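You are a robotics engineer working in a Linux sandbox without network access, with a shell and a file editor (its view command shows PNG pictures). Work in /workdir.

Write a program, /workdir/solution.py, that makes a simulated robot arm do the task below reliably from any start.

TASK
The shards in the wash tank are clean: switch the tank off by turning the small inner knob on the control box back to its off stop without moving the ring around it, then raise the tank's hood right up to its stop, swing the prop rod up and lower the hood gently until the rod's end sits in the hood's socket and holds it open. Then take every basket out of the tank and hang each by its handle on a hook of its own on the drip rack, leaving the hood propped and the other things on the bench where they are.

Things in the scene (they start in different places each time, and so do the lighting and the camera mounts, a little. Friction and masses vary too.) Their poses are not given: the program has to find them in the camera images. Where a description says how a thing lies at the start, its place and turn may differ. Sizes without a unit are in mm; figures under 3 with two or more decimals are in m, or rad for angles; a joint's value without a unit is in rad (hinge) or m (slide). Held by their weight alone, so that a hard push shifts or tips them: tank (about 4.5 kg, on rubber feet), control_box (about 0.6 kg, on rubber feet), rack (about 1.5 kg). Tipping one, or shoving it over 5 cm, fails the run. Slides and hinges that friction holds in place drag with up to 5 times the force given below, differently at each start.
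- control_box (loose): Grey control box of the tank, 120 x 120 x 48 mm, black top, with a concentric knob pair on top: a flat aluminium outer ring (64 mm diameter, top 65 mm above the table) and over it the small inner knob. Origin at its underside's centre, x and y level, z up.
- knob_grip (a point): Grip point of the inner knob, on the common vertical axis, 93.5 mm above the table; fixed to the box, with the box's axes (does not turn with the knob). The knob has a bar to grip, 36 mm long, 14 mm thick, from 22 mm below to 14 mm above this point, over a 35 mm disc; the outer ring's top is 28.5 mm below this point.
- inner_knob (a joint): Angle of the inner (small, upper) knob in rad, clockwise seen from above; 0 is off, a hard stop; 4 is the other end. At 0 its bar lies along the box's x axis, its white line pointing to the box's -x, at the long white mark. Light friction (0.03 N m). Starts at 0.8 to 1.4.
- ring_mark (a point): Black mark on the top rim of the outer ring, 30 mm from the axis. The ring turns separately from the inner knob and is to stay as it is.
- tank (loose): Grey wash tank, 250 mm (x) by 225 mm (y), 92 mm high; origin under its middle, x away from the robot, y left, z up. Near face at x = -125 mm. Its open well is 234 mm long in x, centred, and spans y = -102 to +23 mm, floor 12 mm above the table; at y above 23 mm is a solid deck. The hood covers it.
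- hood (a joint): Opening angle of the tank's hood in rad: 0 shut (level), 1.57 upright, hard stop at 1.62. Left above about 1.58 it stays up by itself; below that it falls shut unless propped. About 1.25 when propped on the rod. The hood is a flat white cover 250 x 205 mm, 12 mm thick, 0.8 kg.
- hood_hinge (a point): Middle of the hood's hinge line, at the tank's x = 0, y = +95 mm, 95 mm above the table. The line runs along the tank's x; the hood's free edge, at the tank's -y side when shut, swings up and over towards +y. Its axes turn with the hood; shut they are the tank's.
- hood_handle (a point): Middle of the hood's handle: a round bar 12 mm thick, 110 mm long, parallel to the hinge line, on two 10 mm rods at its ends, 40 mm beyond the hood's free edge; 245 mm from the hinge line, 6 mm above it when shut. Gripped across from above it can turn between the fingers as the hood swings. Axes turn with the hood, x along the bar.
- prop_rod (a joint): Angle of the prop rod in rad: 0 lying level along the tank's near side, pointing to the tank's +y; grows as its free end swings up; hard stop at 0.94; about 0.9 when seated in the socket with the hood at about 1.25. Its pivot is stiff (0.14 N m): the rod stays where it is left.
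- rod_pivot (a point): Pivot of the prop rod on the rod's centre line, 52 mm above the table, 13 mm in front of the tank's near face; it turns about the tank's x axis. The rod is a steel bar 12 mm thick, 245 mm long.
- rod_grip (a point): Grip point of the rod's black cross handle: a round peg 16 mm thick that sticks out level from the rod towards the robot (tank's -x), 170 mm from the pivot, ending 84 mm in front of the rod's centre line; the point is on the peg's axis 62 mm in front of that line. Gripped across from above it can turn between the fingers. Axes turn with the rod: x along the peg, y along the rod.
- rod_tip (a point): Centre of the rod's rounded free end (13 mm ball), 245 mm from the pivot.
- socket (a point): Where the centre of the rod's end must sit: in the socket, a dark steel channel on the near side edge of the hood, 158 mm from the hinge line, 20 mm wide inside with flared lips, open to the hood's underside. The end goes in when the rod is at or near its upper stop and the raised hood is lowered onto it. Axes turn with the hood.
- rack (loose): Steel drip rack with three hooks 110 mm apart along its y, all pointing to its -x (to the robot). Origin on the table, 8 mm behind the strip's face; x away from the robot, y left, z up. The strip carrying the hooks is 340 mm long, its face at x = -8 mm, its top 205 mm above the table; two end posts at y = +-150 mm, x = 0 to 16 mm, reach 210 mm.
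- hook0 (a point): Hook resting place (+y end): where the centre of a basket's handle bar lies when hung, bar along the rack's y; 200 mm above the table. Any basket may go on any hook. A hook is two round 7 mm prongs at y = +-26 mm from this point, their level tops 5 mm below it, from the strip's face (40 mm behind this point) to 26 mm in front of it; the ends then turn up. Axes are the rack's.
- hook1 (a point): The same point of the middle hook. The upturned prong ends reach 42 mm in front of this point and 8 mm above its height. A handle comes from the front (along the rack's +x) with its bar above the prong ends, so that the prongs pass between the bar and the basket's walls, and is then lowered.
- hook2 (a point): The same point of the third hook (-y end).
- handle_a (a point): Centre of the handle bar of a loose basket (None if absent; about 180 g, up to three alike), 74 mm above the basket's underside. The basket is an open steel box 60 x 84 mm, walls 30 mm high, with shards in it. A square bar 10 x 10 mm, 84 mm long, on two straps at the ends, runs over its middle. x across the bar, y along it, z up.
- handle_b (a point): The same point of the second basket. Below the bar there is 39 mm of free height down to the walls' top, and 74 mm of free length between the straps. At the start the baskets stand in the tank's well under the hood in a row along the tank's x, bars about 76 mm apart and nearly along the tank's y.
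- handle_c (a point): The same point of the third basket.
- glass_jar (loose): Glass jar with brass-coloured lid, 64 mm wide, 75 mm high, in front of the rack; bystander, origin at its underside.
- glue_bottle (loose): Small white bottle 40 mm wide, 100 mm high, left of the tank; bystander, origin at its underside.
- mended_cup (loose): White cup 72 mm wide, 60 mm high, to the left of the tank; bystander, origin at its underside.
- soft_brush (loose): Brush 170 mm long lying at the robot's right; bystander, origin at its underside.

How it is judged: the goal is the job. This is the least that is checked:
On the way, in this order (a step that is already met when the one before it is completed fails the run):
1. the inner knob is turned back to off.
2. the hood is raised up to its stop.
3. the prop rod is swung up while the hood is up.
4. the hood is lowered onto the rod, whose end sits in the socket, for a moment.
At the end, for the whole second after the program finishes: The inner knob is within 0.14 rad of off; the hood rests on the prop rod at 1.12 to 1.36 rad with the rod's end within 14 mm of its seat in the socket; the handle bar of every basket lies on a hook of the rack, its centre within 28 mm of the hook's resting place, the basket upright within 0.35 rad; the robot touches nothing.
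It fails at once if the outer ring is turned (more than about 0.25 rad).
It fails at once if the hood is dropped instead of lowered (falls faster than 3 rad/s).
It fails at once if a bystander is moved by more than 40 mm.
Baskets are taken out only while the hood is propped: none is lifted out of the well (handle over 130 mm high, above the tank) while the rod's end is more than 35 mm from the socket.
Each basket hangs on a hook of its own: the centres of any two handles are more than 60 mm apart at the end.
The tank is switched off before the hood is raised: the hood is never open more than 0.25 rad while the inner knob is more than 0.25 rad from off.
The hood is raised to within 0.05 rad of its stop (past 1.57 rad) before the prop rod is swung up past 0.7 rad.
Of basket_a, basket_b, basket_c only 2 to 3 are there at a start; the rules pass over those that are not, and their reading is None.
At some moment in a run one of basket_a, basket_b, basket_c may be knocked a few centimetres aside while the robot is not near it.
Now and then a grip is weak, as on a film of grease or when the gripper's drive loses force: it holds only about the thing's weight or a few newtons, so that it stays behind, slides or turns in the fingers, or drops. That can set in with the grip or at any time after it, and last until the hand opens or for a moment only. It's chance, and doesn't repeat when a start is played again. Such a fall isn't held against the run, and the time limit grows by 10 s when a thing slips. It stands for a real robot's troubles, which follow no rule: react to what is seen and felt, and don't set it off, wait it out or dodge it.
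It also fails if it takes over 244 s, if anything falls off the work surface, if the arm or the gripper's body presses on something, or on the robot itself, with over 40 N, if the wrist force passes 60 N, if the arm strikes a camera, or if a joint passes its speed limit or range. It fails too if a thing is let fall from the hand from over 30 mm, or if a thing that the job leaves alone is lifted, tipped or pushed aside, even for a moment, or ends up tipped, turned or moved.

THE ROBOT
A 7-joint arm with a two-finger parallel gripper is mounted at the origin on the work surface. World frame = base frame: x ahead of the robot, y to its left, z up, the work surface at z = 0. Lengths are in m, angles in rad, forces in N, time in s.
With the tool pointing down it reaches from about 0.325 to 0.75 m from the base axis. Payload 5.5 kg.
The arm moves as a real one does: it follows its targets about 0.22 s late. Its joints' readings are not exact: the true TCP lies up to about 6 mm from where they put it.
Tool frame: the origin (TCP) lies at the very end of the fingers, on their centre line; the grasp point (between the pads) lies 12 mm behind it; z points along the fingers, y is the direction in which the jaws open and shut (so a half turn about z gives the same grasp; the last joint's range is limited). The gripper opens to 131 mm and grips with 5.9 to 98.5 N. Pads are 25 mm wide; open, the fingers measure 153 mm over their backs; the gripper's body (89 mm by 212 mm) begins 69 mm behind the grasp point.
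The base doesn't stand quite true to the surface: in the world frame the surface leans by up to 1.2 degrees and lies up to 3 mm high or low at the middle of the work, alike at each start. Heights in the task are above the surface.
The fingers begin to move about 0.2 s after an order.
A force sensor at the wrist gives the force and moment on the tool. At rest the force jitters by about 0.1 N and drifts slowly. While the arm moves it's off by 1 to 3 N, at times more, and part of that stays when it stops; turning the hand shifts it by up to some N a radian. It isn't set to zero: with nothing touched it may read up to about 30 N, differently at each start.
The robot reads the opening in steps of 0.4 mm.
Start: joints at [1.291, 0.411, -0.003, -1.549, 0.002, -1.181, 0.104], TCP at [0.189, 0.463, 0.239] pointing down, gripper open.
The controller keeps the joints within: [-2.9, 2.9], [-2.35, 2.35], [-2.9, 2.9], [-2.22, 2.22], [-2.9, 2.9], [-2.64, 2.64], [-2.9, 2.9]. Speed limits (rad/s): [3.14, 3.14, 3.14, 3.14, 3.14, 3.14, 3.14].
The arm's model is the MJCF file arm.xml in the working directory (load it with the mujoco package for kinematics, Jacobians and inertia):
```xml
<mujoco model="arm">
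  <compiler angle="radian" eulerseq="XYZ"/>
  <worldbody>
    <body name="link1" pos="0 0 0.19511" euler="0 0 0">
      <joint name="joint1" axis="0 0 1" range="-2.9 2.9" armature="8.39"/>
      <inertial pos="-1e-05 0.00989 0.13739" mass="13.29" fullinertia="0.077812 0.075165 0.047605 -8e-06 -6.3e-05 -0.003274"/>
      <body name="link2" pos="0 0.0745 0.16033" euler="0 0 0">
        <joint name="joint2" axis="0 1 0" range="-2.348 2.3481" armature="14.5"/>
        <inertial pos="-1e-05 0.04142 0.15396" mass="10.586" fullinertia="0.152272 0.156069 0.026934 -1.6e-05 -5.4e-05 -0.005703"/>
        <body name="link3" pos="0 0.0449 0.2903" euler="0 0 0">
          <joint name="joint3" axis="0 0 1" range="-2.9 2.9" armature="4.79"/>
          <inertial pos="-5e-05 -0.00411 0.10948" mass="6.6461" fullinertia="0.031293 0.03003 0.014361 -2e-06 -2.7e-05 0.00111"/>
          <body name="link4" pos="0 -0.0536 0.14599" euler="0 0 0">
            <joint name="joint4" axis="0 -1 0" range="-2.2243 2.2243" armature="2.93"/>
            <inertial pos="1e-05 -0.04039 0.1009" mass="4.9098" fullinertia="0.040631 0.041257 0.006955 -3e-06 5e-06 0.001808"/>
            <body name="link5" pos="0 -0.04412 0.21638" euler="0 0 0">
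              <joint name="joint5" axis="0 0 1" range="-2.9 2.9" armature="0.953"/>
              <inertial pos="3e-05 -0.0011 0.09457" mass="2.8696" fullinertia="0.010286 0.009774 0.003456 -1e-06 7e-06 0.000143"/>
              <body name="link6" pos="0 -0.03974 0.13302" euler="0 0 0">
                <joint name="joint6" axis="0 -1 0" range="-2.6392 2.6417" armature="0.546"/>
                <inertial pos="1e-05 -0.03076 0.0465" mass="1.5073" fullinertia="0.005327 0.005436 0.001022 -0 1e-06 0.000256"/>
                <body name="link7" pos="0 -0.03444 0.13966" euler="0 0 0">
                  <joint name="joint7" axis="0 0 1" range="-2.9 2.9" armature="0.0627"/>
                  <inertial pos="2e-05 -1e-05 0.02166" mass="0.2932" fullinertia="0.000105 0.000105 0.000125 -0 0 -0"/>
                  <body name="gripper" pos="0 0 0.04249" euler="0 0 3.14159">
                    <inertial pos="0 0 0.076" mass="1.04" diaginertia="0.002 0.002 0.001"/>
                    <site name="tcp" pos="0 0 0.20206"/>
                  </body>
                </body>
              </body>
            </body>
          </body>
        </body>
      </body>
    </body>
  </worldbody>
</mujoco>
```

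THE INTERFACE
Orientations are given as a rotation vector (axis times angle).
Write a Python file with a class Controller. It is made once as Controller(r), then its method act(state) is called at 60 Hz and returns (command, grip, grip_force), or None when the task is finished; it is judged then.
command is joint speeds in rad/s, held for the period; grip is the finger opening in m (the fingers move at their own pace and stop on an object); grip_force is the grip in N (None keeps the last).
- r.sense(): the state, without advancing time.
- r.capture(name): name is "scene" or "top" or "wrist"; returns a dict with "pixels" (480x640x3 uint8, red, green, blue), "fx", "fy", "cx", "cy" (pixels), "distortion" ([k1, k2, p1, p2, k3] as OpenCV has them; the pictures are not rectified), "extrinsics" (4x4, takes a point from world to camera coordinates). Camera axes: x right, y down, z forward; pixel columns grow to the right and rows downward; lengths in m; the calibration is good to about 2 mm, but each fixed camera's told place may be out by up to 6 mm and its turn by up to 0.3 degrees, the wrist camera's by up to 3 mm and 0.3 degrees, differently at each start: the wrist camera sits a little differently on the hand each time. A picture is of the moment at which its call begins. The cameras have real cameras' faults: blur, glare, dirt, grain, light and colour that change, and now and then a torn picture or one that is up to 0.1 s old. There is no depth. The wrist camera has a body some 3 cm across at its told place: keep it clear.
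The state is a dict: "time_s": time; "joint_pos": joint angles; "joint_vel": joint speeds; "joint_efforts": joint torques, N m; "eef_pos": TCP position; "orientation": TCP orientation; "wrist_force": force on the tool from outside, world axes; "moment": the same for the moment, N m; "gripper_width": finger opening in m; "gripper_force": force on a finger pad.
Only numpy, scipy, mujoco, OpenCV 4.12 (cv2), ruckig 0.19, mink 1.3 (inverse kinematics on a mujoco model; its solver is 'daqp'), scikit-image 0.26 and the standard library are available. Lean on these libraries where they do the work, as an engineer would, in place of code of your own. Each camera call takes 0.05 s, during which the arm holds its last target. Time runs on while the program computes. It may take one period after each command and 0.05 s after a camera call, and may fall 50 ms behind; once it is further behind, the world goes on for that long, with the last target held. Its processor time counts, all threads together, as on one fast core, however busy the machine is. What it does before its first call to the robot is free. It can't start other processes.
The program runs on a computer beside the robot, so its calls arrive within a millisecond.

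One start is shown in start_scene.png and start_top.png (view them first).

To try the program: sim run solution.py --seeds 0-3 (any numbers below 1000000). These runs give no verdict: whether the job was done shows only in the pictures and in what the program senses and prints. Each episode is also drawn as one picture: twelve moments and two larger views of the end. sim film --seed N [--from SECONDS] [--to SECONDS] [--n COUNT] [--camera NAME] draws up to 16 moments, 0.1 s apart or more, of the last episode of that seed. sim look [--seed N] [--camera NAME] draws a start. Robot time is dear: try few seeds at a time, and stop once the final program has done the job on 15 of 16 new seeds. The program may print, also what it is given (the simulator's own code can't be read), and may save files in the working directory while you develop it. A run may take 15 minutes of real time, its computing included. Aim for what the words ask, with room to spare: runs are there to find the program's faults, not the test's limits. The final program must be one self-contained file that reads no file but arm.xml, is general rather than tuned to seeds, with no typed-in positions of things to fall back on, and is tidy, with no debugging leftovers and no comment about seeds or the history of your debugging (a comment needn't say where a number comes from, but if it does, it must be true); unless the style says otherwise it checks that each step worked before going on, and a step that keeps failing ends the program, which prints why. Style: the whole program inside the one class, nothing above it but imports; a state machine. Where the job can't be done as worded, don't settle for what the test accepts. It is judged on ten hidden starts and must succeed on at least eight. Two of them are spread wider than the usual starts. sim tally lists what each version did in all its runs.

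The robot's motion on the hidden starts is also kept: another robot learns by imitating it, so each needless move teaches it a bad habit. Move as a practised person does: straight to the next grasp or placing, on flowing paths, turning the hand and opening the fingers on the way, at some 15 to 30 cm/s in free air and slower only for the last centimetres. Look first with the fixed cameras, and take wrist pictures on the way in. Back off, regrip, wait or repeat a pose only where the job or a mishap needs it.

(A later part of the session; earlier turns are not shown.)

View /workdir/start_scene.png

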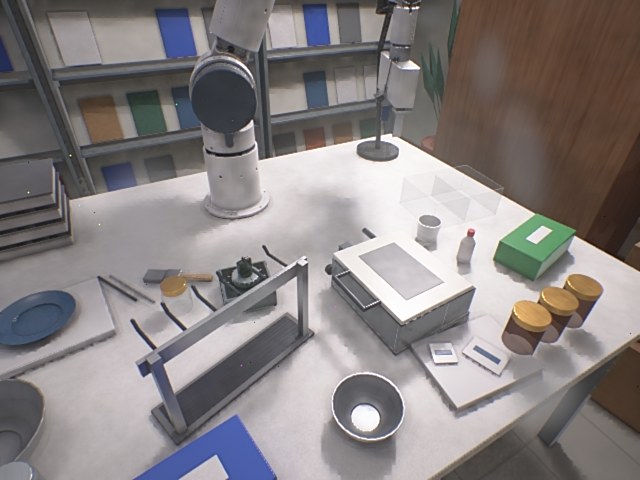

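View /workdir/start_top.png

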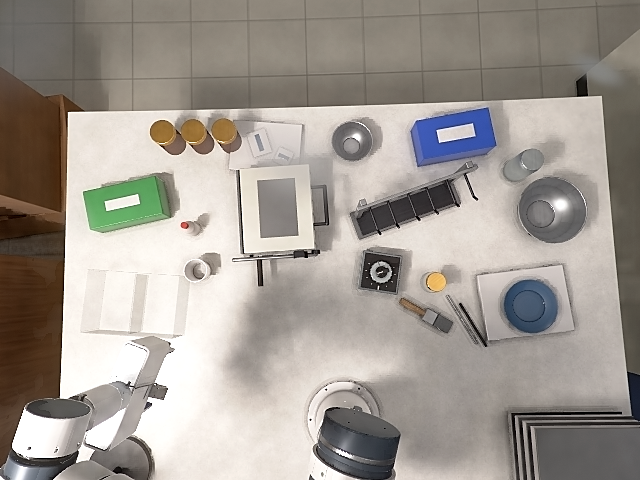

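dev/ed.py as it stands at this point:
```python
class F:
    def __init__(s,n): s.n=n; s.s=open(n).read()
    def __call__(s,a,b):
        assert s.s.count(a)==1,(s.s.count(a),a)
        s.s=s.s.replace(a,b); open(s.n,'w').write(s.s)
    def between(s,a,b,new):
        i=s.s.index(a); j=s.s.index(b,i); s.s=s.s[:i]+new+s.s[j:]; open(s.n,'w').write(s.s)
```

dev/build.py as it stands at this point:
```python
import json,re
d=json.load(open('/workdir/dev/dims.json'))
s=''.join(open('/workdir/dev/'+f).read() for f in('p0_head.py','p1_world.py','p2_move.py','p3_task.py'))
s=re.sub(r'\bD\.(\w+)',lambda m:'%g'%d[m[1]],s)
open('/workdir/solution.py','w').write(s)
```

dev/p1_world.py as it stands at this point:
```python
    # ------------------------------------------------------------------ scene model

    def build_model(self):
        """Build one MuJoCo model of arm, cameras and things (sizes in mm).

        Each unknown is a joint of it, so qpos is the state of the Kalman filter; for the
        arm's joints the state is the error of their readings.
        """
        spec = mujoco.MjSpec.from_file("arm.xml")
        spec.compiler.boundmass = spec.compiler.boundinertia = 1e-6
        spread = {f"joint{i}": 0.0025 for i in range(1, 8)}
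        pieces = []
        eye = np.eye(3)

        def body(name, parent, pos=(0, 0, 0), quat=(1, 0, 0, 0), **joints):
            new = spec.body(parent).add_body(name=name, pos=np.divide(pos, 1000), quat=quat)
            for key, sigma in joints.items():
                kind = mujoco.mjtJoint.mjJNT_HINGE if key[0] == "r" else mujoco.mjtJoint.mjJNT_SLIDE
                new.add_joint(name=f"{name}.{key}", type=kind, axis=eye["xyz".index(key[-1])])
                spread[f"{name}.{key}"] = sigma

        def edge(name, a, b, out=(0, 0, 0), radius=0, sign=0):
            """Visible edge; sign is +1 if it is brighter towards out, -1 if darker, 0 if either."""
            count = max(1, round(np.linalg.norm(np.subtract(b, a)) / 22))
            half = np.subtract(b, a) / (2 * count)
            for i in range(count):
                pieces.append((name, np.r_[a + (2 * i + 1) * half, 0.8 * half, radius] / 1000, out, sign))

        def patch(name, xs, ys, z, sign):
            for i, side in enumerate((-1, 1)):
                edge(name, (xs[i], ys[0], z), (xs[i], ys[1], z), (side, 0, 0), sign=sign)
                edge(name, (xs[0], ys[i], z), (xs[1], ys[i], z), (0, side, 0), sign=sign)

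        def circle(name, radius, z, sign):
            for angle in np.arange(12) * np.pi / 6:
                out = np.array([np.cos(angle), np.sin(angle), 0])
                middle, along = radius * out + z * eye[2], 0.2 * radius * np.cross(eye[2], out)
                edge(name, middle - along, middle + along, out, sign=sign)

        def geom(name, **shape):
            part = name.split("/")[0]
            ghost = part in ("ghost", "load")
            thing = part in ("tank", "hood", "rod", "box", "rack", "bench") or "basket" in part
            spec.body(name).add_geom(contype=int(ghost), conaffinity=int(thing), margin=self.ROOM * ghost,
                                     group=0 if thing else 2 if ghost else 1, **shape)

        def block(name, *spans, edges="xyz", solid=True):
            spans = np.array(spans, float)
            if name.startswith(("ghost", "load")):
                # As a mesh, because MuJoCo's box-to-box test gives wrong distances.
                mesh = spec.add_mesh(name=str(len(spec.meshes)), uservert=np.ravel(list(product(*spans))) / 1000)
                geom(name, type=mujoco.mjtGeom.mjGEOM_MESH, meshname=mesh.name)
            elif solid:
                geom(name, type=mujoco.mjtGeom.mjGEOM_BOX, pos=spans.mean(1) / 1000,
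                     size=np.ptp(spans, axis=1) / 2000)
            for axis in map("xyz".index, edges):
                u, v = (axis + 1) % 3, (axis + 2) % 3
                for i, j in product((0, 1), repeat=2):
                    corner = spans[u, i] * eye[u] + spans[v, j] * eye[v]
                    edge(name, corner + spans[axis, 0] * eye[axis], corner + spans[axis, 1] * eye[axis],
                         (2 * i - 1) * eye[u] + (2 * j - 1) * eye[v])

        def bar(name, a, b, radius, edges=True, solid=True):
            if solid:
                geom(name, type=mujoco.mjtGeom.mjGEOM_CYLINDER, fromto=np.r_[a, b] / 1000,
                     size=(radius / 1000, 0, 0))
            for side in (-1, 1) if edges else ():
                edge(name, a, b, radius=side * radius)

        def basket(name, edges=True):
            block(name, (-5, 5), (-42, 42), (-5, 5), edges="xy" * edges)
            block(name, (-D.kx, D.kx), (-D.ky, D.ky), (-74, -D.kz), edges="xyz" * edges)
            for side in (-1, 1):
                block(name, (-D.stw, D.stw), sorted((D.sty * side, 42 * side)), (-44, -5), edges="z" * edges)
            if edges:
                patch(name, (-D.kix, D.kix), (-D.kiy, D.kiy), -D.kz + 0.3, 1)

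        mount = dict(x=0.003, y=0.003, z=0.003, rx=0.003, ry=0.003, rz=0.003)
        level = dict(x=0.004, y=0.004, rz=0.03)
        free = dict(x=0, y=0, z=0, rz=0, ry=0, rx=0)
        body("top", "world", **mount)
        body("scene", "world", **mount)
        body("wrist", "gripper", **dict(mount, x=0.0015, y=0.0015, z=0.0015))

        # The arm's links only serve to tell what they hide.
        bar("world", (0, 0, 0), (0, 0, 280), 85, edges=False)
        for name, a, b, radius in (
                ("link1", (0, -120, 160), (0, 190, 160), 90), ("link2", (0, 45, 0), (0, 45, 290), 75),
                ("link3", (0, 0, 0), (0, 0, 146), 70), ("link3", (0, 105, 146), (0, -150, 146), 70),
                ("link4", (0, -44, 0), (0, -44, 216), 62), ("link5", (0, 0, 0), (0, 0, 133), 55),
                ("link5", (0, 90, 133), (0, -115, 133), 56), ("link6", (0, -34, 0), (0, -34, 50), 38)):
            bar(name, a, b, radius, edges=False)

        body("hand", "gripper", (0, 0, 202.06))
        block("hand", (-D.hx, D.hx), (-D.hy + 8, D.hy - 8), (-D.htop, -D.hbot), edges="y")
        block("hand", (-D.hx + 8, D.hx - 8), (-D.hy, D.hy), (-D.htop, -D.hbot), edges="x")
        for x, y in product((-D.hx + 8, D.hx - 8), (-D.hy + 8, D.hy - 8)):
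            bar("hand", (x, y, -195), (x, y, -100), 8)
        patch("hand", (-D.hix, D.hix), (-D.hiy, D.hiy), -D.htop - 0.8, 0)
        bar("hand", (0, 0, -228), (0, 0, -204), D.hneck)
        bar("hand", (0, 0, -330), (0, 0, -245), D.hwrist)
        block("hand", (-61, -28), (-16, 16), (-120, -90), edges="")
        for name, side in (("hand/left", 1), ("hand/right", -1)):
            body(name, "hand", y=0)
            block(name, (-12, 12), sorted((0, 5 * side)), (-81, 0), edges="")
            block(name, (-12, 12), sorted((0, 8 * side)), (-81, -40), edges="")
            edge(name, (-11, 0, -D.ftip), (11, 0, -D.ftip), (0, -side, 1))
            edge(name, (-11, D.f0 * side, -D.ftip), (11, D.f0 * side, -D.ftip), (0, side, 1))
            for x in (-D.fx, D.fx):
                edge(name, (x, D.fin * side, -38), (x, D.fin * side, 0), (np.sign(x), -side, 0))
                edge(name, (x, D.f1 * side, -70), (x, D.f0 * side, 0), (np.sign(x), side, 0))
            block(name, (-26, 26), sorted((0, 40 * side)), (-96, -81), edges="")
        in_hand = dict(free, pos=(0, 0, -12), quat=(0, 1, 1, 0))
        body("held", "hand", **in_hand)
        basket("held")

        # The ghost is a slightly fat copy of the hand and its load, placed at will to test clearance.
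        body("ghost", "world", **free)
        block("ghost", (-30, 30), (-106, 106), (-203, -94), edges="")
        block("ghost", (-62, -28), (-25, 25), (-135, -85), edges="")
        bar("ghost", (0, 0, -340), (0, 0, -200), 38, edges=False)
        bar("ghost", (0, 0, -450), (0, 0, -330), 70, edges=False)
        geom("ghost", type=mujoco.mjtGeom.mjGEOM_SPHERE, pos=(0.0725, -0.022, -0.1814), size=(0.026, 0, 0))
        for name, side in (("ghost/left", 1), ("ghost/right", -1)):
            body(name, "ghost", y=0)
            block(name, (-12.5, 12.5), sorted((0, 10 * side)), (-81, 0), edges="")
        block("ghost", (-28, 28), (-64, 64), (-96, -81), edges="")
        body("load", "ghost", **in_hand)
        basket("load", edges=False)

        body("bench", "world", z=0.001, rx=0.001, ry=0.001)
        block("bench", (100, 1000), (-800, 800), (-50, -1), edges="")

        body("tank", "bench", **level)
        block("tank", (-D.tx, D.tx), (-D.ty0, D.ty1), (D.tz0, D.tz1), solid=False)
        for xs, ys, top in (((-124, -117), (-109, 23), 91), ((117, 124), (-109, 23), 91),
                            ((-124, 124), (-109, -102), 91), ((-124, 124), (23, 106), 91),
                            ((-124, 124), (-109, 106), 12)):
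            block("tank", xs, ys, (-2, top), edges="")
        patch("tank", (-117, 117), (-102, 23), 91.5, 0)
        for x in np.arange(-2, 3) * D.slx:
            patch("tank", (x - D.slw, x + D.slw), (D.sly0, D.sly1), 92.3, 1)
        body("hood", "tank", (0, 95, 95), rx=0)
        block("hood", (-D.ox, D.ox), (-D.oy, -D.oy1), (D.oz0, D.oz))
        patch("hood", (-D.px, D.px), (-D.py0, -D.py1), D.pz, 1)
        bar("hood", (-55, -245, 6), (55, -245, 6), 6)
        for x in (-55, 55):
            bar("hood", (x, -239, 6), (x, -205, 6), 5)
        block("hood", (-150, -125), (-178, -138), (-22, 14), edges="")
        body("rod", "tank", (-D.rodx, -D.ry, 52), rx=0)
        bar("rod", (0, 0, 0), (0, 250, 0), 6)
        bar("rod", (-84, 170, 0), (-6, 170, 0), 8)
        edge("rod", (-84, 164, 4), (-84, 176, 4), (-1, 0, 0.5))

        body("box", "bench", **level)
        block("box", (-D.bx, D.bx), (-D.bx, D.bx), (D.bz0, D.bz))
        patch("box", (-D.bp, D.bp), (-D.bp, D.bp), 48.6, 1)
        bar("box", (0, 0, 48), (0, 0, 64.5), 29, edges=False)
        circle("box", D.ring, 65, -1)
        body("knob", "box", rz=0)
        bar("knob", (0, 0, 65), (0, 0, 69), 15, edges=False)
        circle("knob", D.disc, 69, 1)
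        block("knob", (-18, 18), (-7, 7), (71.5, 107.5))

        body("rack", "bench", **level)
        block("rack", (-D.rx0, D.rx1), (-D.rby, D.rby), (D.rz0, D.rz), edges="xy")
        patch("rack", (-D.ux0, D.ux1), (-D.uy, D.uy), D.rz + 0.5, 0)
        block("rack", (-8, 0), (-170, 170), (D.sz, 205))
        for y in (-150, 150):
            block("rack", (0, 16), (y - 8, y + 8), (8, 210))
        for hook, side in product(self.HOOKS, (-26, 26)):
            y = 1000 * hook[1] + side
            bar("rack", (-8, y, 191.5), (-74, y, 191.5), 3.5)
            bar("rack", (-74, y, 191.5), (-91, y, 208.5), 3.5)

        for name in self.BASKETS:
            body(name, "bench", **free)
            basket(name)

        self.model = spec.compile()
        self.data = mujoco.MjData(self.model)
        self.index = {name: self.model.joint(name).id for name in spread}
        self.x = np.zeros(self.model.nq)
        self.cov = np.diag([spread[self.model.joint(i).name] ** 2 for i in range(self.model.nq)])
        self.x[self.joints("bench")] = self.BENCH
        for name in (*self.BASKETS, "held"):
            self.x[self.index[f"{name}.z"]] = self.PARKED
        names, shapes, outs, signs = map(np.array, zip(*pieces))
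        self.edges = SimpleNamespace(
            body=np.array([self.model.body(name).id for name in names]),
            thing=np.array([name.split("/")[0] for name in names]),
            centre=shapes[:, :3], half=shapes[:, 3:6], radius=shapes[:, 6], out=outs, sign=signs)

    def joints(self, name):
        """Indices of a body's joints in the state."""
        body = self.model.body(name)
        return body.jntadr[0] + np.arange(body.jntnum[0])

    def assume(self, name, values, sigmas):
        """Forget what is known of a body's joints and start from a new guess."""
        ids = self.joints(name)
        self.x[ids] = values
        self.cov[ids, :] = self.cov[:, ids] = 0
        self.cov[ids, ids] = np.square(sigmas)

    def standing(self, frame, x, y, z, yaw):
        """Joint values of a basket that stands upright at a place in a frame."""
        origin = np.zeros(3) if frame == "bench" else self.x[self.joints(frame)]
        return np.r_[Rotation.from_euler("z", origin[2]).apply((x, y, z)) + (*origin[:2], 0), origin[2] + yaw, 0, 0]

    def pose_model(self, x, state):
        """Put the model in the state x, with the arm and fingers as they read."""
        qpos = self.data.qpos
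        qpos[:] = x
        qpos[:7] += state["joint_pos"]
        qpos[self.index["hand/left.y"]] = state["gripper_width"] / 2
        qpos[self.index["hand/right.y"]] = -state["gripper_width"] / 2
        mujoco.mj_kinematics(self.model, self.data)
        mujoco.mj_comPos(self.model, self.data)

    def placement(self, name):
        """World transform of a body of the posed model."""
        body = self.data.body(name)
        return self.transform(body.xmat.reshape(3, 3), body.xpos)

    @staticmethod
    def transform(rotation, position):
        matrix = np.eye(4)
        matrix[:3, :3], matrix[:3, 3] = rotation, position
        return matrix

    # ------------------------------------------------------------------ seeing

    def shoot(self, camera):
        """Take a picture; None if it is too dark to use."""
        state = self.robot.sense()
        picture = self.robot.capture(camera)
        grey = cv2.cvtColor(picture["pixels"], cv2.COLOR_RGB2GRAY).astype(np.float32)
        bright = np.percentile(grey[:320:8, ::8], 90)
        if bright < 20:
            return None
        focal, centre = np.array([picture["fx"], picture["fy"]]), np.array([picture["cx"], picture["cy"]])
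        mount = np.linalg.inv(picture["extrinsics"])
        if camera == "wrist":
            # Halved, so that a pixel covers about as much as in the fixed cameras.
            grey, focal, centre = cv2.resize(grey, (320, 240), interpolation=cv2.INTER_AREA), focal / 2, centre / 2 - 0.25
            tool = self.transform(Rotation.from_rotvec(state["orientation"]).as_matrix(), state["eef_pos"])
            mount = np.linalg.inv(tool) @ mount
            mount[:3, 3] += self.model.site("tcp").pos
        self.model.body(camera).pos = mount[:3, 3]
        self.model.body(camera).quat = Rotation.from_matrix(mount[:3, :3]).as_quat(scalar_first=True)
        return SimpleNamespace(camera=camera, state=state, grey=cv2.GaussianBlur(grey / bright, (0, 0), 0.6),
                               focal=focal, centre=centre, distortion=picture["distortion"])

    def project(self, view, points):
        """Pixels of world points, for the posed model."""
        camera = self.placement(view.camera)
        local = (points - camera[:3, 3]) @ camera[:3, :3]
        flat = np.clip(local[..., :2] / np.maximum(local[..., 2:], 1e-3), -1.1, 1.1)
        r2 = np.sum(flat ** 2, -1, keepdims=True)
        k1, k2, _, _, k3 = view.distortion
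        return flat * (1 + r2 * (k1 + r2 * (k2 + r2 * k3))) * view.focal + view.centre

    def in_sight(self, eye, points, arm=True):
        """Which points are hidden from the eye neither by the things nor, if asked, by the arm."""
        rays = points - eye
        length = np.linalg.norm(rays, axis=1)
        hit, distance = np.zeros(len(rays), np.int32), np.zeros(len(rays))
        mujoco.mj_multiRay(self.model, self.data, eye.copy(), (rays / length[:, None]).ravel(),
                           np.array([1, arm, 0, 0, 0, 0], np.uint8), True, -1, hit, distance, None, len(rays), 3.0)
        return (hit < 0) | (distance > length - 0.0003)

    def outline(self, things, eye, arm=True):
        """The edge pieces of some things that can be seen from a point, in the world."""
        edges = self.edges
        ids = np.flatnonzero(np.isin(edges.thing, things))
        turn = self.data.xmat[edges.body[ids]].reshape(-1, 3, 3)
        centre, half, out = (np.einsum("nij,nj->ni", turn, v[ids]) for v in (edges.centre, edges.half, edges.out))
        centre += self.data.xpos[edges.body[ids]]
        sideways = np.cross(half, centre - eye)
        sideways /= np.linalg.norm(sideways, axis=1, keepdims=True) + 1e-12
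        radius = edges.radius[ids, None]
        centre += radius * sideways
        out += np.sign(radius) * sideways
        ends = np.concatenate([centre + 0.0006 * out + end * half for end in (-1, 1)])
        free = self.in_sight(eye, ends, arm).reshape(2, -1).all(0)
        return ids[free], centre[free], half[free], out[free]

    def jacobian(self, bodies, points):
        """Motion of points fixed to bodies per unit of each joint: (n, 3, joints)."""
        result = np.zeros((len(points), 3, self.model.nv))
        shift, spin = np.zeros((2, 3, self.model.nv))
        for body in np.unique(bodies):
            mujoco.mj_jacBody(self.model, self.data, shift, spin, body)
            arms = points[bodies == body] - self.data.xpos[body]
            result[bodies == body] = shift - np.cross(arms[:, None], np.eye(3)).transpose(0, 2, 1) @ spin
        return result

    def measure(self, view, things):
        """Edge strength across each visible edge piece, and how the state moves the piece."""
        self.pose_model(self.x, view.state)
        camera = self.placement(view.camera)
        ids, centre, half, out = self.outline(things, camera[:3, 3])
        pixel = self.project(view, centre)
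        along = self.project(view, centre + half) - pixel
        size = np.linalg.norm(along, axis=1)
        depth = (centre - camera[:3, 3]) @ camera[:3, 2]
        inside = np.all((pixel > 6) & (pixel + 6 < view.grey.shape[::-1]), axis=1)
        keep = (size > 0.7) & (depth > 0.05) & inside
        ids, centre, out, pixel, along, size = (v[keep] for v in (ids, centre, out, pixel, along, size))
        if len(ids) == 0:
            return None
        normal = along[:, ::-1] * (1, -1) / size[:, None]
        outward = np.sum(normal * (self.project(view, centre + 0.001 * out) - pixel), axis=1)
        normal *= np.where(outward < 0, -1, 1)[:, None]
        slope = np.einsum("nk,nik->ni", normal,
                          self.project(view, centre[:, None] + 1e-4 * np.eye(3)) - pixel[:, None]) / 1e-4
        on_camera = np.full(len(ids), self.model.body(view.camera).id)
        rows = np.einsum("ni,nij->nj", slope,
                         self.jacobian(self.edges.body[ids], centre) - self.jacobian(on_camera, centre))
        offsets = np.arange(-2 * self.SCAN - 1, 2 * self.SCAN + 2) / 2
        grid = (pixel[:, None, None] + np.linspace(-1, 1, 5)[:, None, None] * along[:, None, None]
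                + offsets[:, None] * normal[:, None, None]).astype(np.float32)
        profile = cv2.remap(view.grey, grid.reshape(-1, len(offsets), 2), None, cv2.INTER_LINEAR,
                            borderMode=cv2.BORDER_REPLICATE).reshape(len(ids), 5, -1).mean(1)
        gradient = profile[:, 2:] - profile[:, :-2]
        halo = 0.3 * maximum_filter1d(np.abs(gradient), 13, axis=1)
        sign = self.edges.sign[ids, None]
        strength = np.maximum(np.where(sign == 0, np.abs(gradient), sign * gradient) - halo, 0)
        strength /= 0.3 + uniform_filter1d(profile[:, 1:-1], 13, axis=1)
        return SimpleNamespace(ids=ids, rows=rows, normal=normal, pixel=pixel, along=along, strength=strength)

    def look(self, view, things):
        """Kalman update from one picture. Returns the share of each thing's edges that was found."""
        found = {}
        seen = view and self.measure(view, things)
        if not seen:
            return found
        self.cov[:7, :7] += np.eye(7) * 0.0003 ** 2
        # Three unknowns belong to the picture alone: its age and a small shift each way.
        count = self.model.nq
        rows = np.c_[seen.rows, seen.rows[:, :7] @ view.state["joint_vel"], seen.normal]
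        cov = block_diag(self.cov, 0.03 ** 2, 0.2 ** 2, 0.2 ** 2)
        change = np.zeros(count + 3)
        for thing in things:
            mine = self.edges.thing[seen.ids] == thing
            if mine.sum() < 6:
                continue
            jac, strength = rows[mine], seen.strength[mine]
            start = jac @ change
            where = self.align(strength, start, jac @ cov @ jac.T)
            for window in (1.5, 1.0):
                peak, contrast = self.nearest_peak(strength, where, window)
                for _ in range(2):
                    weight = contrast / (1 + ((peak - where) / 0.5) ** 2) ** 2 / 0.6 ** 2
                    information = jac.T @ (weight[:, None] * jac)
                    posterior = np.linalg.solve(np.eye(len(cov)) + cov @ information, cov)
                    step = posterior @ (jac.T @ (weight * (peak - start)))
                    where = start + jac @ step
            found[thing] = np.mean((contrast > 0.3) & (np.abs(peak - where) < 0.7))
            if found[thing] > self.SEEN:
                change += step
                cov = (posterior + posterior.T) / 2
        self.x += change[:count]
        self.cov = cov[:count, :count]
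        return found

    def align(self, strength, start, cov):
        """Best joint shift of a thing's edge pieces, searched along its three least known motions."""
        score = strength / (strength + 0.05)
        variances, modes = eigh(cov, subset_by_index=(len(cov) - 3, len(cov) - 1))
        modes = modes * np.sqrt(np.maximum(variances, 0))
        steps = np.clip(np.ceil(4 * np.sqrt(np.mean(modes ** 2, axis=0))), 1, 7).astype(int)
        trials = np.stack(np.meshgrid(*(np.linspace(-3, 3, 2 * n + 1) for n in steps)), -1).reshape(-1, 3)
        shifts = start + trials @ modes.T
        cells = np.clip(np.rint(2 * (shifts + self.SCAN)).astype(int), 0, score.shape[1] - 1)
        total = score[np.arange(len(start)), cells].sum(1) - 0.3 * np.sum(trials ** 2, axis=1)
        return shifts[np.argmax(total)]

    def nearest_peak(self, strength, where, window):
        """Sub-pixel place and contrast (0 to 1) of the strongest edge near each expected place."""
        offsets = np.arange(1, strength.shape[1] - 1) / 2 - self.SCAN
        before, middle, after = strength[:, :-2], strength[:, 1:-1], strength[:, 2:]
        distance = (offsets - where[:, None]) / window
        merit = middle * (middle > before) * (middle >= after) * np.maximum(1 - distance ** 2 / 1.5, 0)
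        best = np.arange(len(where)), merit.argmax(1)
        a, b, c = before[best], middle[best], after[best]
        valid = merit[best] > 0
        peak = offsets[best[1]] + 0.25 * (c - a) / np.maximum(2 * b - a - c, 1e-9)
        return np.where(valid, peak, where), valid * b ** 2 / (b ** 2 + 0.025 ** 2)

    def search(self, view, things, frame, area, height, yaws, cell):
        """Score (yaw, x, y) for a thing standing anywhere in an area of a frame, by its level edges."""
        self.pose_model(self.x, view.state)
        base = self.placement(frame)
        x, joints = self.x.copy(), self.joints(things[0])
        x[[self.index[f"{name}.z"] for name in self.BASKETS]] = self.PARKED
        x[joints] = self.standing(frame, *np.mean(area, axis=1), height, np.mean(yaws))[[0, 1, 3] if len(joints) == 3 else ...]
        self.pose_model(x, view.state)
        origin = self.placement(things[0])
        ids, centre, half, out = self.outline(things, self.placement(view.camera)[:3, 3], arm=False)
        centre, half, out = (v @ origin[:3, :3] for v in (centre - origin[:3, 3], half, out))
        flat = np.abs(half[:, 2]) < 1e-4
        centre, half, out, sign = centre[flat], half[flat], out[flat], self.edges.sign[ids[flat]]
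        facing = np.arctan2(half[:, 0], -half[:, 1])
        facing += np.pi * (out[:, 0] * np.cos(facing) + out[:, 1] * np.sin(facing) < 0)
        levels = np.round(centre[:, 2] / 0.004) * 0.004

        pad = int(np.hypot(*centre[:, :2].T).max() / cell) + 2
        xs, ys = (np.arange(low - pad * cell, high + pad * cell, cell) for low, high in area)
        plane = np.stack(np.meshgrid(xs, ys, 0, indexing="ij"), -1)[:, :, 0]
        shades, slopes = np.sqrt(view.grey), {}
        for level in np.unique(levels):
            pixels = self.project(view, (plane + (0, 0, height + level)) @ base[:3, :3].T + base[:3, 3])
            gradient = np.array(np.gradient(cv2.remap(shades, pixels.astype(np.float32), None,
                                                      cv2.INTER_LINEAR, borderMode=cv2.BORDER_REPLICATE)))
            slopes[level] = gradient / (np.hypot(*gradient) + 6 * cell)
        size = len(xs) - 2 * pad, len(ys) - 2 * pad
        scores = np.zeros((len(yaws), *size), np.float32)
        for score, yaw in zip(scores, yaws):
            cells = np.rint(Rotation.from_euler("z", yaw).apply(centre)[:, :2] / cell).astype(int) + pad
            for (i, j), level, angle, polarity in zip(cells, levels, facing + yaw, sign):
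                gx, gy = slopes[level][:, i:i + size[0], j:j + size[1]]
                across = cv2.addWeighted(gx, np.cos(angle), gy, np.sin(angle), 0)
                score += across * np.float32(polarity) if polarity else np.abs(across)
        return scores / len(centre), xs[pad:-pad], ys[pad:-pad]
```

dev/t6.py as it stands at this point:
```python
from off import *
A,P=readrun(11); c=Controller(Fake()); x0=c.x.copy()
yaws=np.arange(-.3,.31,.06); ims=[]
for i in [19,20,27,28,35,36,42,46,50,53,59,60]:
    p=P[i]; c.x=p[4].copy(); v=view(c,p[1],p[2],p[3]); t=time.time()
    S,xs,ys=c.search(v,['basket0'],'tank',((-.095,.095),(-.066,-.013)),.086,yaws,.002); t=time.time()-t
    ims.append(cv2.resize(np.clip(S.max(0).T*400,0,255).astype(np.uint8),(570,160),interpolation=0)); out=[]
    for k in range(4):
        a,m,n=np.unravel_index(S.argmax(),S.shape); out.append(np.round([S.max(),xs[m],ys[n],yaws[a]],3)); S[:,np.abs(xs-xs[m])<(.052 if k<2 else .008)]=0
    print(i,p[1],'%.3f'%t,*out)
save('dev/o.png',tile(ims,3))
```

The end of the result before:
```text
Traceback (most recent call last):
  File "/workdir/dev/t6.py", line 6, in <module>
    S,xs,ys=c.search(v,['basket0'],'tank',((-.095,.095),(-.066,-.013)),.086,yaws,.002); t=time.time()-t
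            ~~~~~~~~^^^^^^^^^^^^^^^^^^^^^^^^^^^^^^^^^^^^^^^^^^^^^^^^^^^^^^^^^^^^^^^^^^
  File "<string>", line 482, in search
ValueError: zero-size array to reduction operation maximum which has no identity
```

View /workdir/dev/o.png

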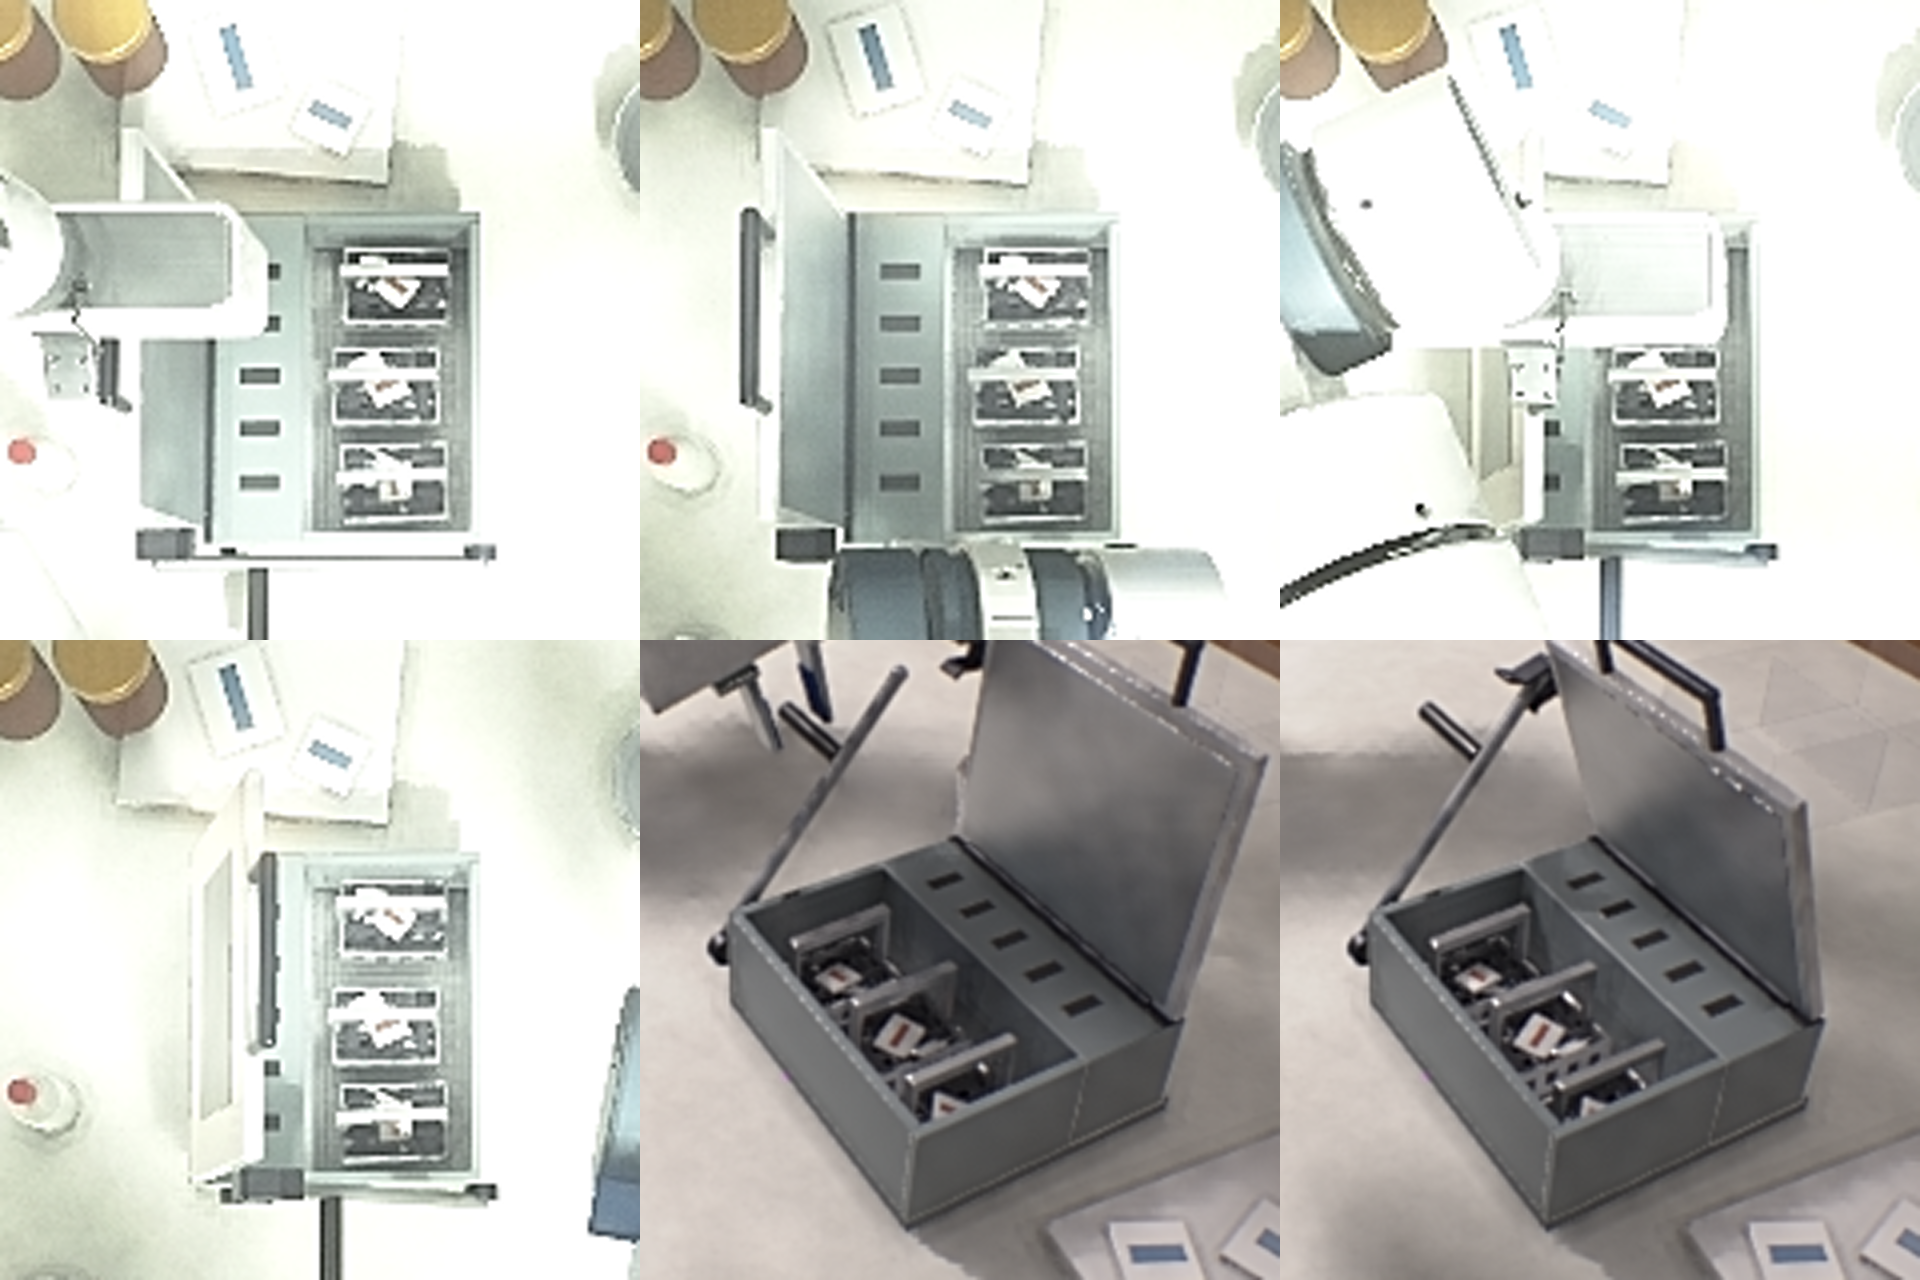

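```bash
cd /workdir/dev; python - <<'E'
from ed import F
w=F('p1_world.py')
w('np.hypot(*centre[:, :2].T).max() / cell','np.hypot(*centre[:, :2].T).max(initial=0) / cell')
w('scores / len(centre)','scores / max(len(centre), 1)')
E
sed -i 's/c.x=p\[4\].copy();/c.x=p[4].copy(); c.x[c.joints("hood")]=-1.62 if i<30 else -1.23;/' t6.py; python t6.py
```

View /workdir/dev/o.png

```text
19 top 0.008 [ 0.778  0.079 -0.046  0.06 ] [ 0.664 -0.075 -0.042  0.06 ] [ 0.636 -0.001 -0.038  0.   ] [ 0.555 -0.019 -0.04  -0.3  ]
20 scene 0.006 [ 0.761 -0.077 -0.042  0.06 ] [ 0.654  0.001 -0.038  0.06 ] [ 0.606  0.055 -0.062  0.12 ] [ 0.565  0.079 -0.048  0.   ]
27 top 0.006 [ 0.705  0.079 -0.046 -0.06 ] [ 0.663 -0.075 -0.042  0.06 ] [ 0.633  0.001 -0.036 -0.06 ] [ 0.56   0.017 -0.034 -0.12 ]
28 scene 0.006 [ 0.693 -0.077 -0.042  0.06 ] [ 0.616  0.001 -0.04   0.06 ] [ 0.581  0.055 -0.062  0.12 ] [ 0.567  0.079 -0.044  0.06 ]
35 top 0.006 [ 0.709  0.003 -0.034  0.   ] [ 0.702 -0.075 -0.042  0.06 ] [ 0.279  0.085 -0.06   0.06 ] [ 0.264  0.057 -0.06   0.   ]
36 scene 0.006 [ 0.725 -0.077 -0.042  0.06 ] [ 0.657  0.001 -0.034  0.   ] [ 0.584  0.053 -0.042 -0.06 ] [ 0.548  0.085 -0.038  0.06 ]
42 wrist 0.006 [ 0.85   0.087 -0.042 -0.06 ] [ 0.753  0.001 -0.036  0.   ] [ 0.747 -0.075 -0.04   0.12 ] [ 0.746 -0.055 -0.038  0.   ]
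46 wrist 0.006 [ 0.805  0.087 -0.044 -0.06 ] [ 0.78   0.003 -0.036 -0.06 ] [ 0.765 -0.075 -0.042  0.06 ] [ 0.723 -0.057 -0.04   0.   ]
50 wrist 0.006 [ 0.819  0.003 -0.032  0.   ] [ 0.801 -0.073 -0.038  0.   ] [ 0.645  0.089 -0.04  -0.06 ] [ 0.579  0.061 -0.044  0.3  ]
53 wrist 0.006 [ 0.743 -0.073 -0.036  0.06 ] [ 0.718  0.003 -0.034  0.06 ] [ 0.669  0.087 -0.042  0.   ] [ 0.599  0.079 -0.04  -0.3  ]
59 top 0.006 [ 0.698 -0.075 -0.042  0.06 ] [ 0.691  0.087 -0.042 -0.06 ] [ 0.628  0.001 -0.036  0.06 ] [ 0.54  -0.023 -0.038  0.18 ]
60 scene 0.006 [ 0.721 -0.077 -0.042  0.12 ] [ 0.662  0.001 -0.034  0.   ] [ 0.574  0.055 -0.044 -0.06 ] [ 0.572  0.085 -0.038  0.06 ]
```

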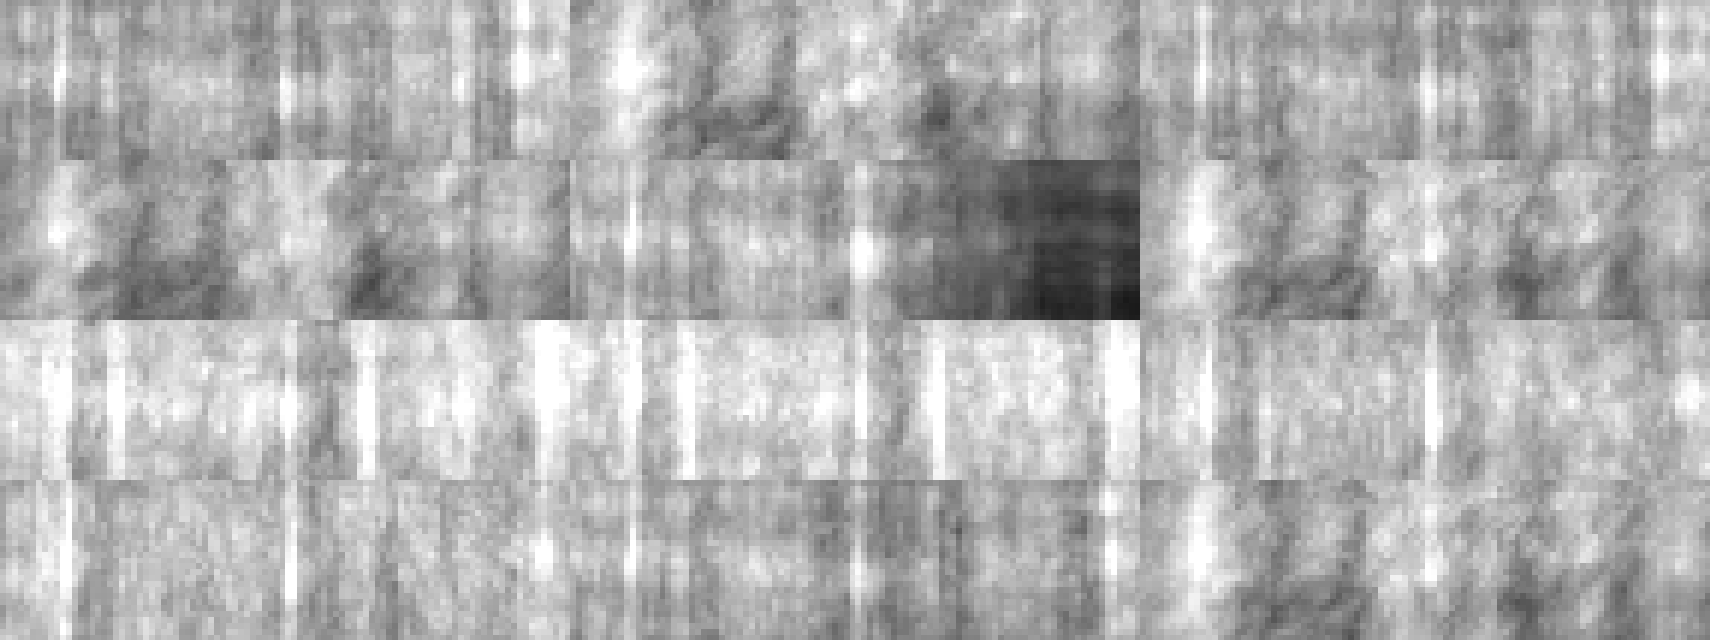

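```bash
cd /workdir/dev; python - <<'E'
from ed import F
w=F('p1_world.py')
w('''    def search(self, view, things, frame, area, height, yaws, cell):
        """Score (yaw, x, y) for a thing standing anywhere in an area of a frame, by its level edges."""''','''    def search(self, view, things, frame, area, height, yaws, cell, bright=False):
        """Score (yaw, x, y) for a thing standing anywhere in an area of a frame, by its level edges.

        bright says that the thing is brighter than what lies behind it.
        """''')
w('''        facing = np.arctan2(half''','''        sign = np.where(sign == 0, -int(bright), sign)
        facing = np.arctan2(half''')
E
sed -i 's/yaws,.002)/yaws,.002,True)/' t6.py; python t6.py
```

View /workdir/dev/o.png

```text
19 top 0.008 [ 0.654  0.079 -0.046  0.   ] [ 0.567 -0.075 -0.044  0.   ] [ 0.526 -0.001 -0.038  0.   ] [ 0.366 -0.019 -0.04   0.06 ]
20 scene 0.006 [ 0.578 -0.075 -0.042  0.   ] [ 0.515  0.077 -0.044  0.   ] [ 0.489  0.001 -0.036  0.06 ] [ 0.312 -0.011 -0.042 -0.3  ]
27 top 0.007 [ 0.496 -0.075 -0.052  0.06 ] [ 0.463  0.079 -0.046 -0.06 ] [ 0.461  0.001 -0.038  0.   ] [ 0.348 -0.019 -0.04   0.06 ]
28 scene 0.006 [ 0.517 -0.073 -0.044  0.06 ] [ 0.512  0.079 -0.044  0.06 ] [ 0.464  0.003 -0.038 -0.06 ] [ 0.32  -0.005 -0.034  0.   ]
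35 top 0.007 [ 0.584 -0.075 -0.046  0.06 ] [ 0.496  0.001 -0.036  0.   ] [ 0.172  0.067 -0.042 -0.06 ] [ 0.157  0.093 -0.042  0.06 ]
36 scene 0.006 [ 0.552 -0.073 -0.044  0.   ] [ 0.478  0.003 -0.038  0.   ] [ 0.461  0.085 -0.04   0.06 ] [ 0.349  0.057 -0.042  0.06 ]
42 wrist 0.007 [ 0.715  0.001 -0.036  0.   ] [ 0.634  0.087 -0.042  0.   ] [ 0.629 -0.075 -0.044  0.06 ] [ 0.341 -0.057 -0.048  0.12 ]
46 wrist 0.006 [ 0.687  0.087 -0.042  0.   ] [ 0.557  0.001 -0.04  -0.06 ] [ 0.537 -0.075 -0.044  0.12 ] [ 0.319 -0.057 -0.042  0.12 ]
50 wrist 0.007 [ 0.632 -0.073 -0.034  0.06 ] [ 0.606  0.003 -0.032  0.   ] [ 0.427  0.085 -0.048  0.   ] [ 0.275  0.059 -0.028  0.   ]
53 wrist 0.007 [ 0.703 -0.073 -0.04   0.06 ] [ 0.658  0.003 -0.034  0.06 ] [ 0.545  0.085 -0.042  0.06 ] [ 0.287  0.063 -0.066  0.12 ]
59 top 0.007 [ 0.597 -0.075 -0.044  0.06 ] [ 0.528  0.001 -0.038  0.   ] [ 0.499  0.087 -0.044 -0.06 ] [ 0.257  0.075 -0.044  0.3  ]
60 scene 0.006 [ 0.577 -0.073 -0.044  0.   ] [ 0.476  0.003 -0.04  -0.06 ] [ 0.465  0.085 -0.04   0.06 ] [ 0.355  0.059 -0.04   0.   ]
```

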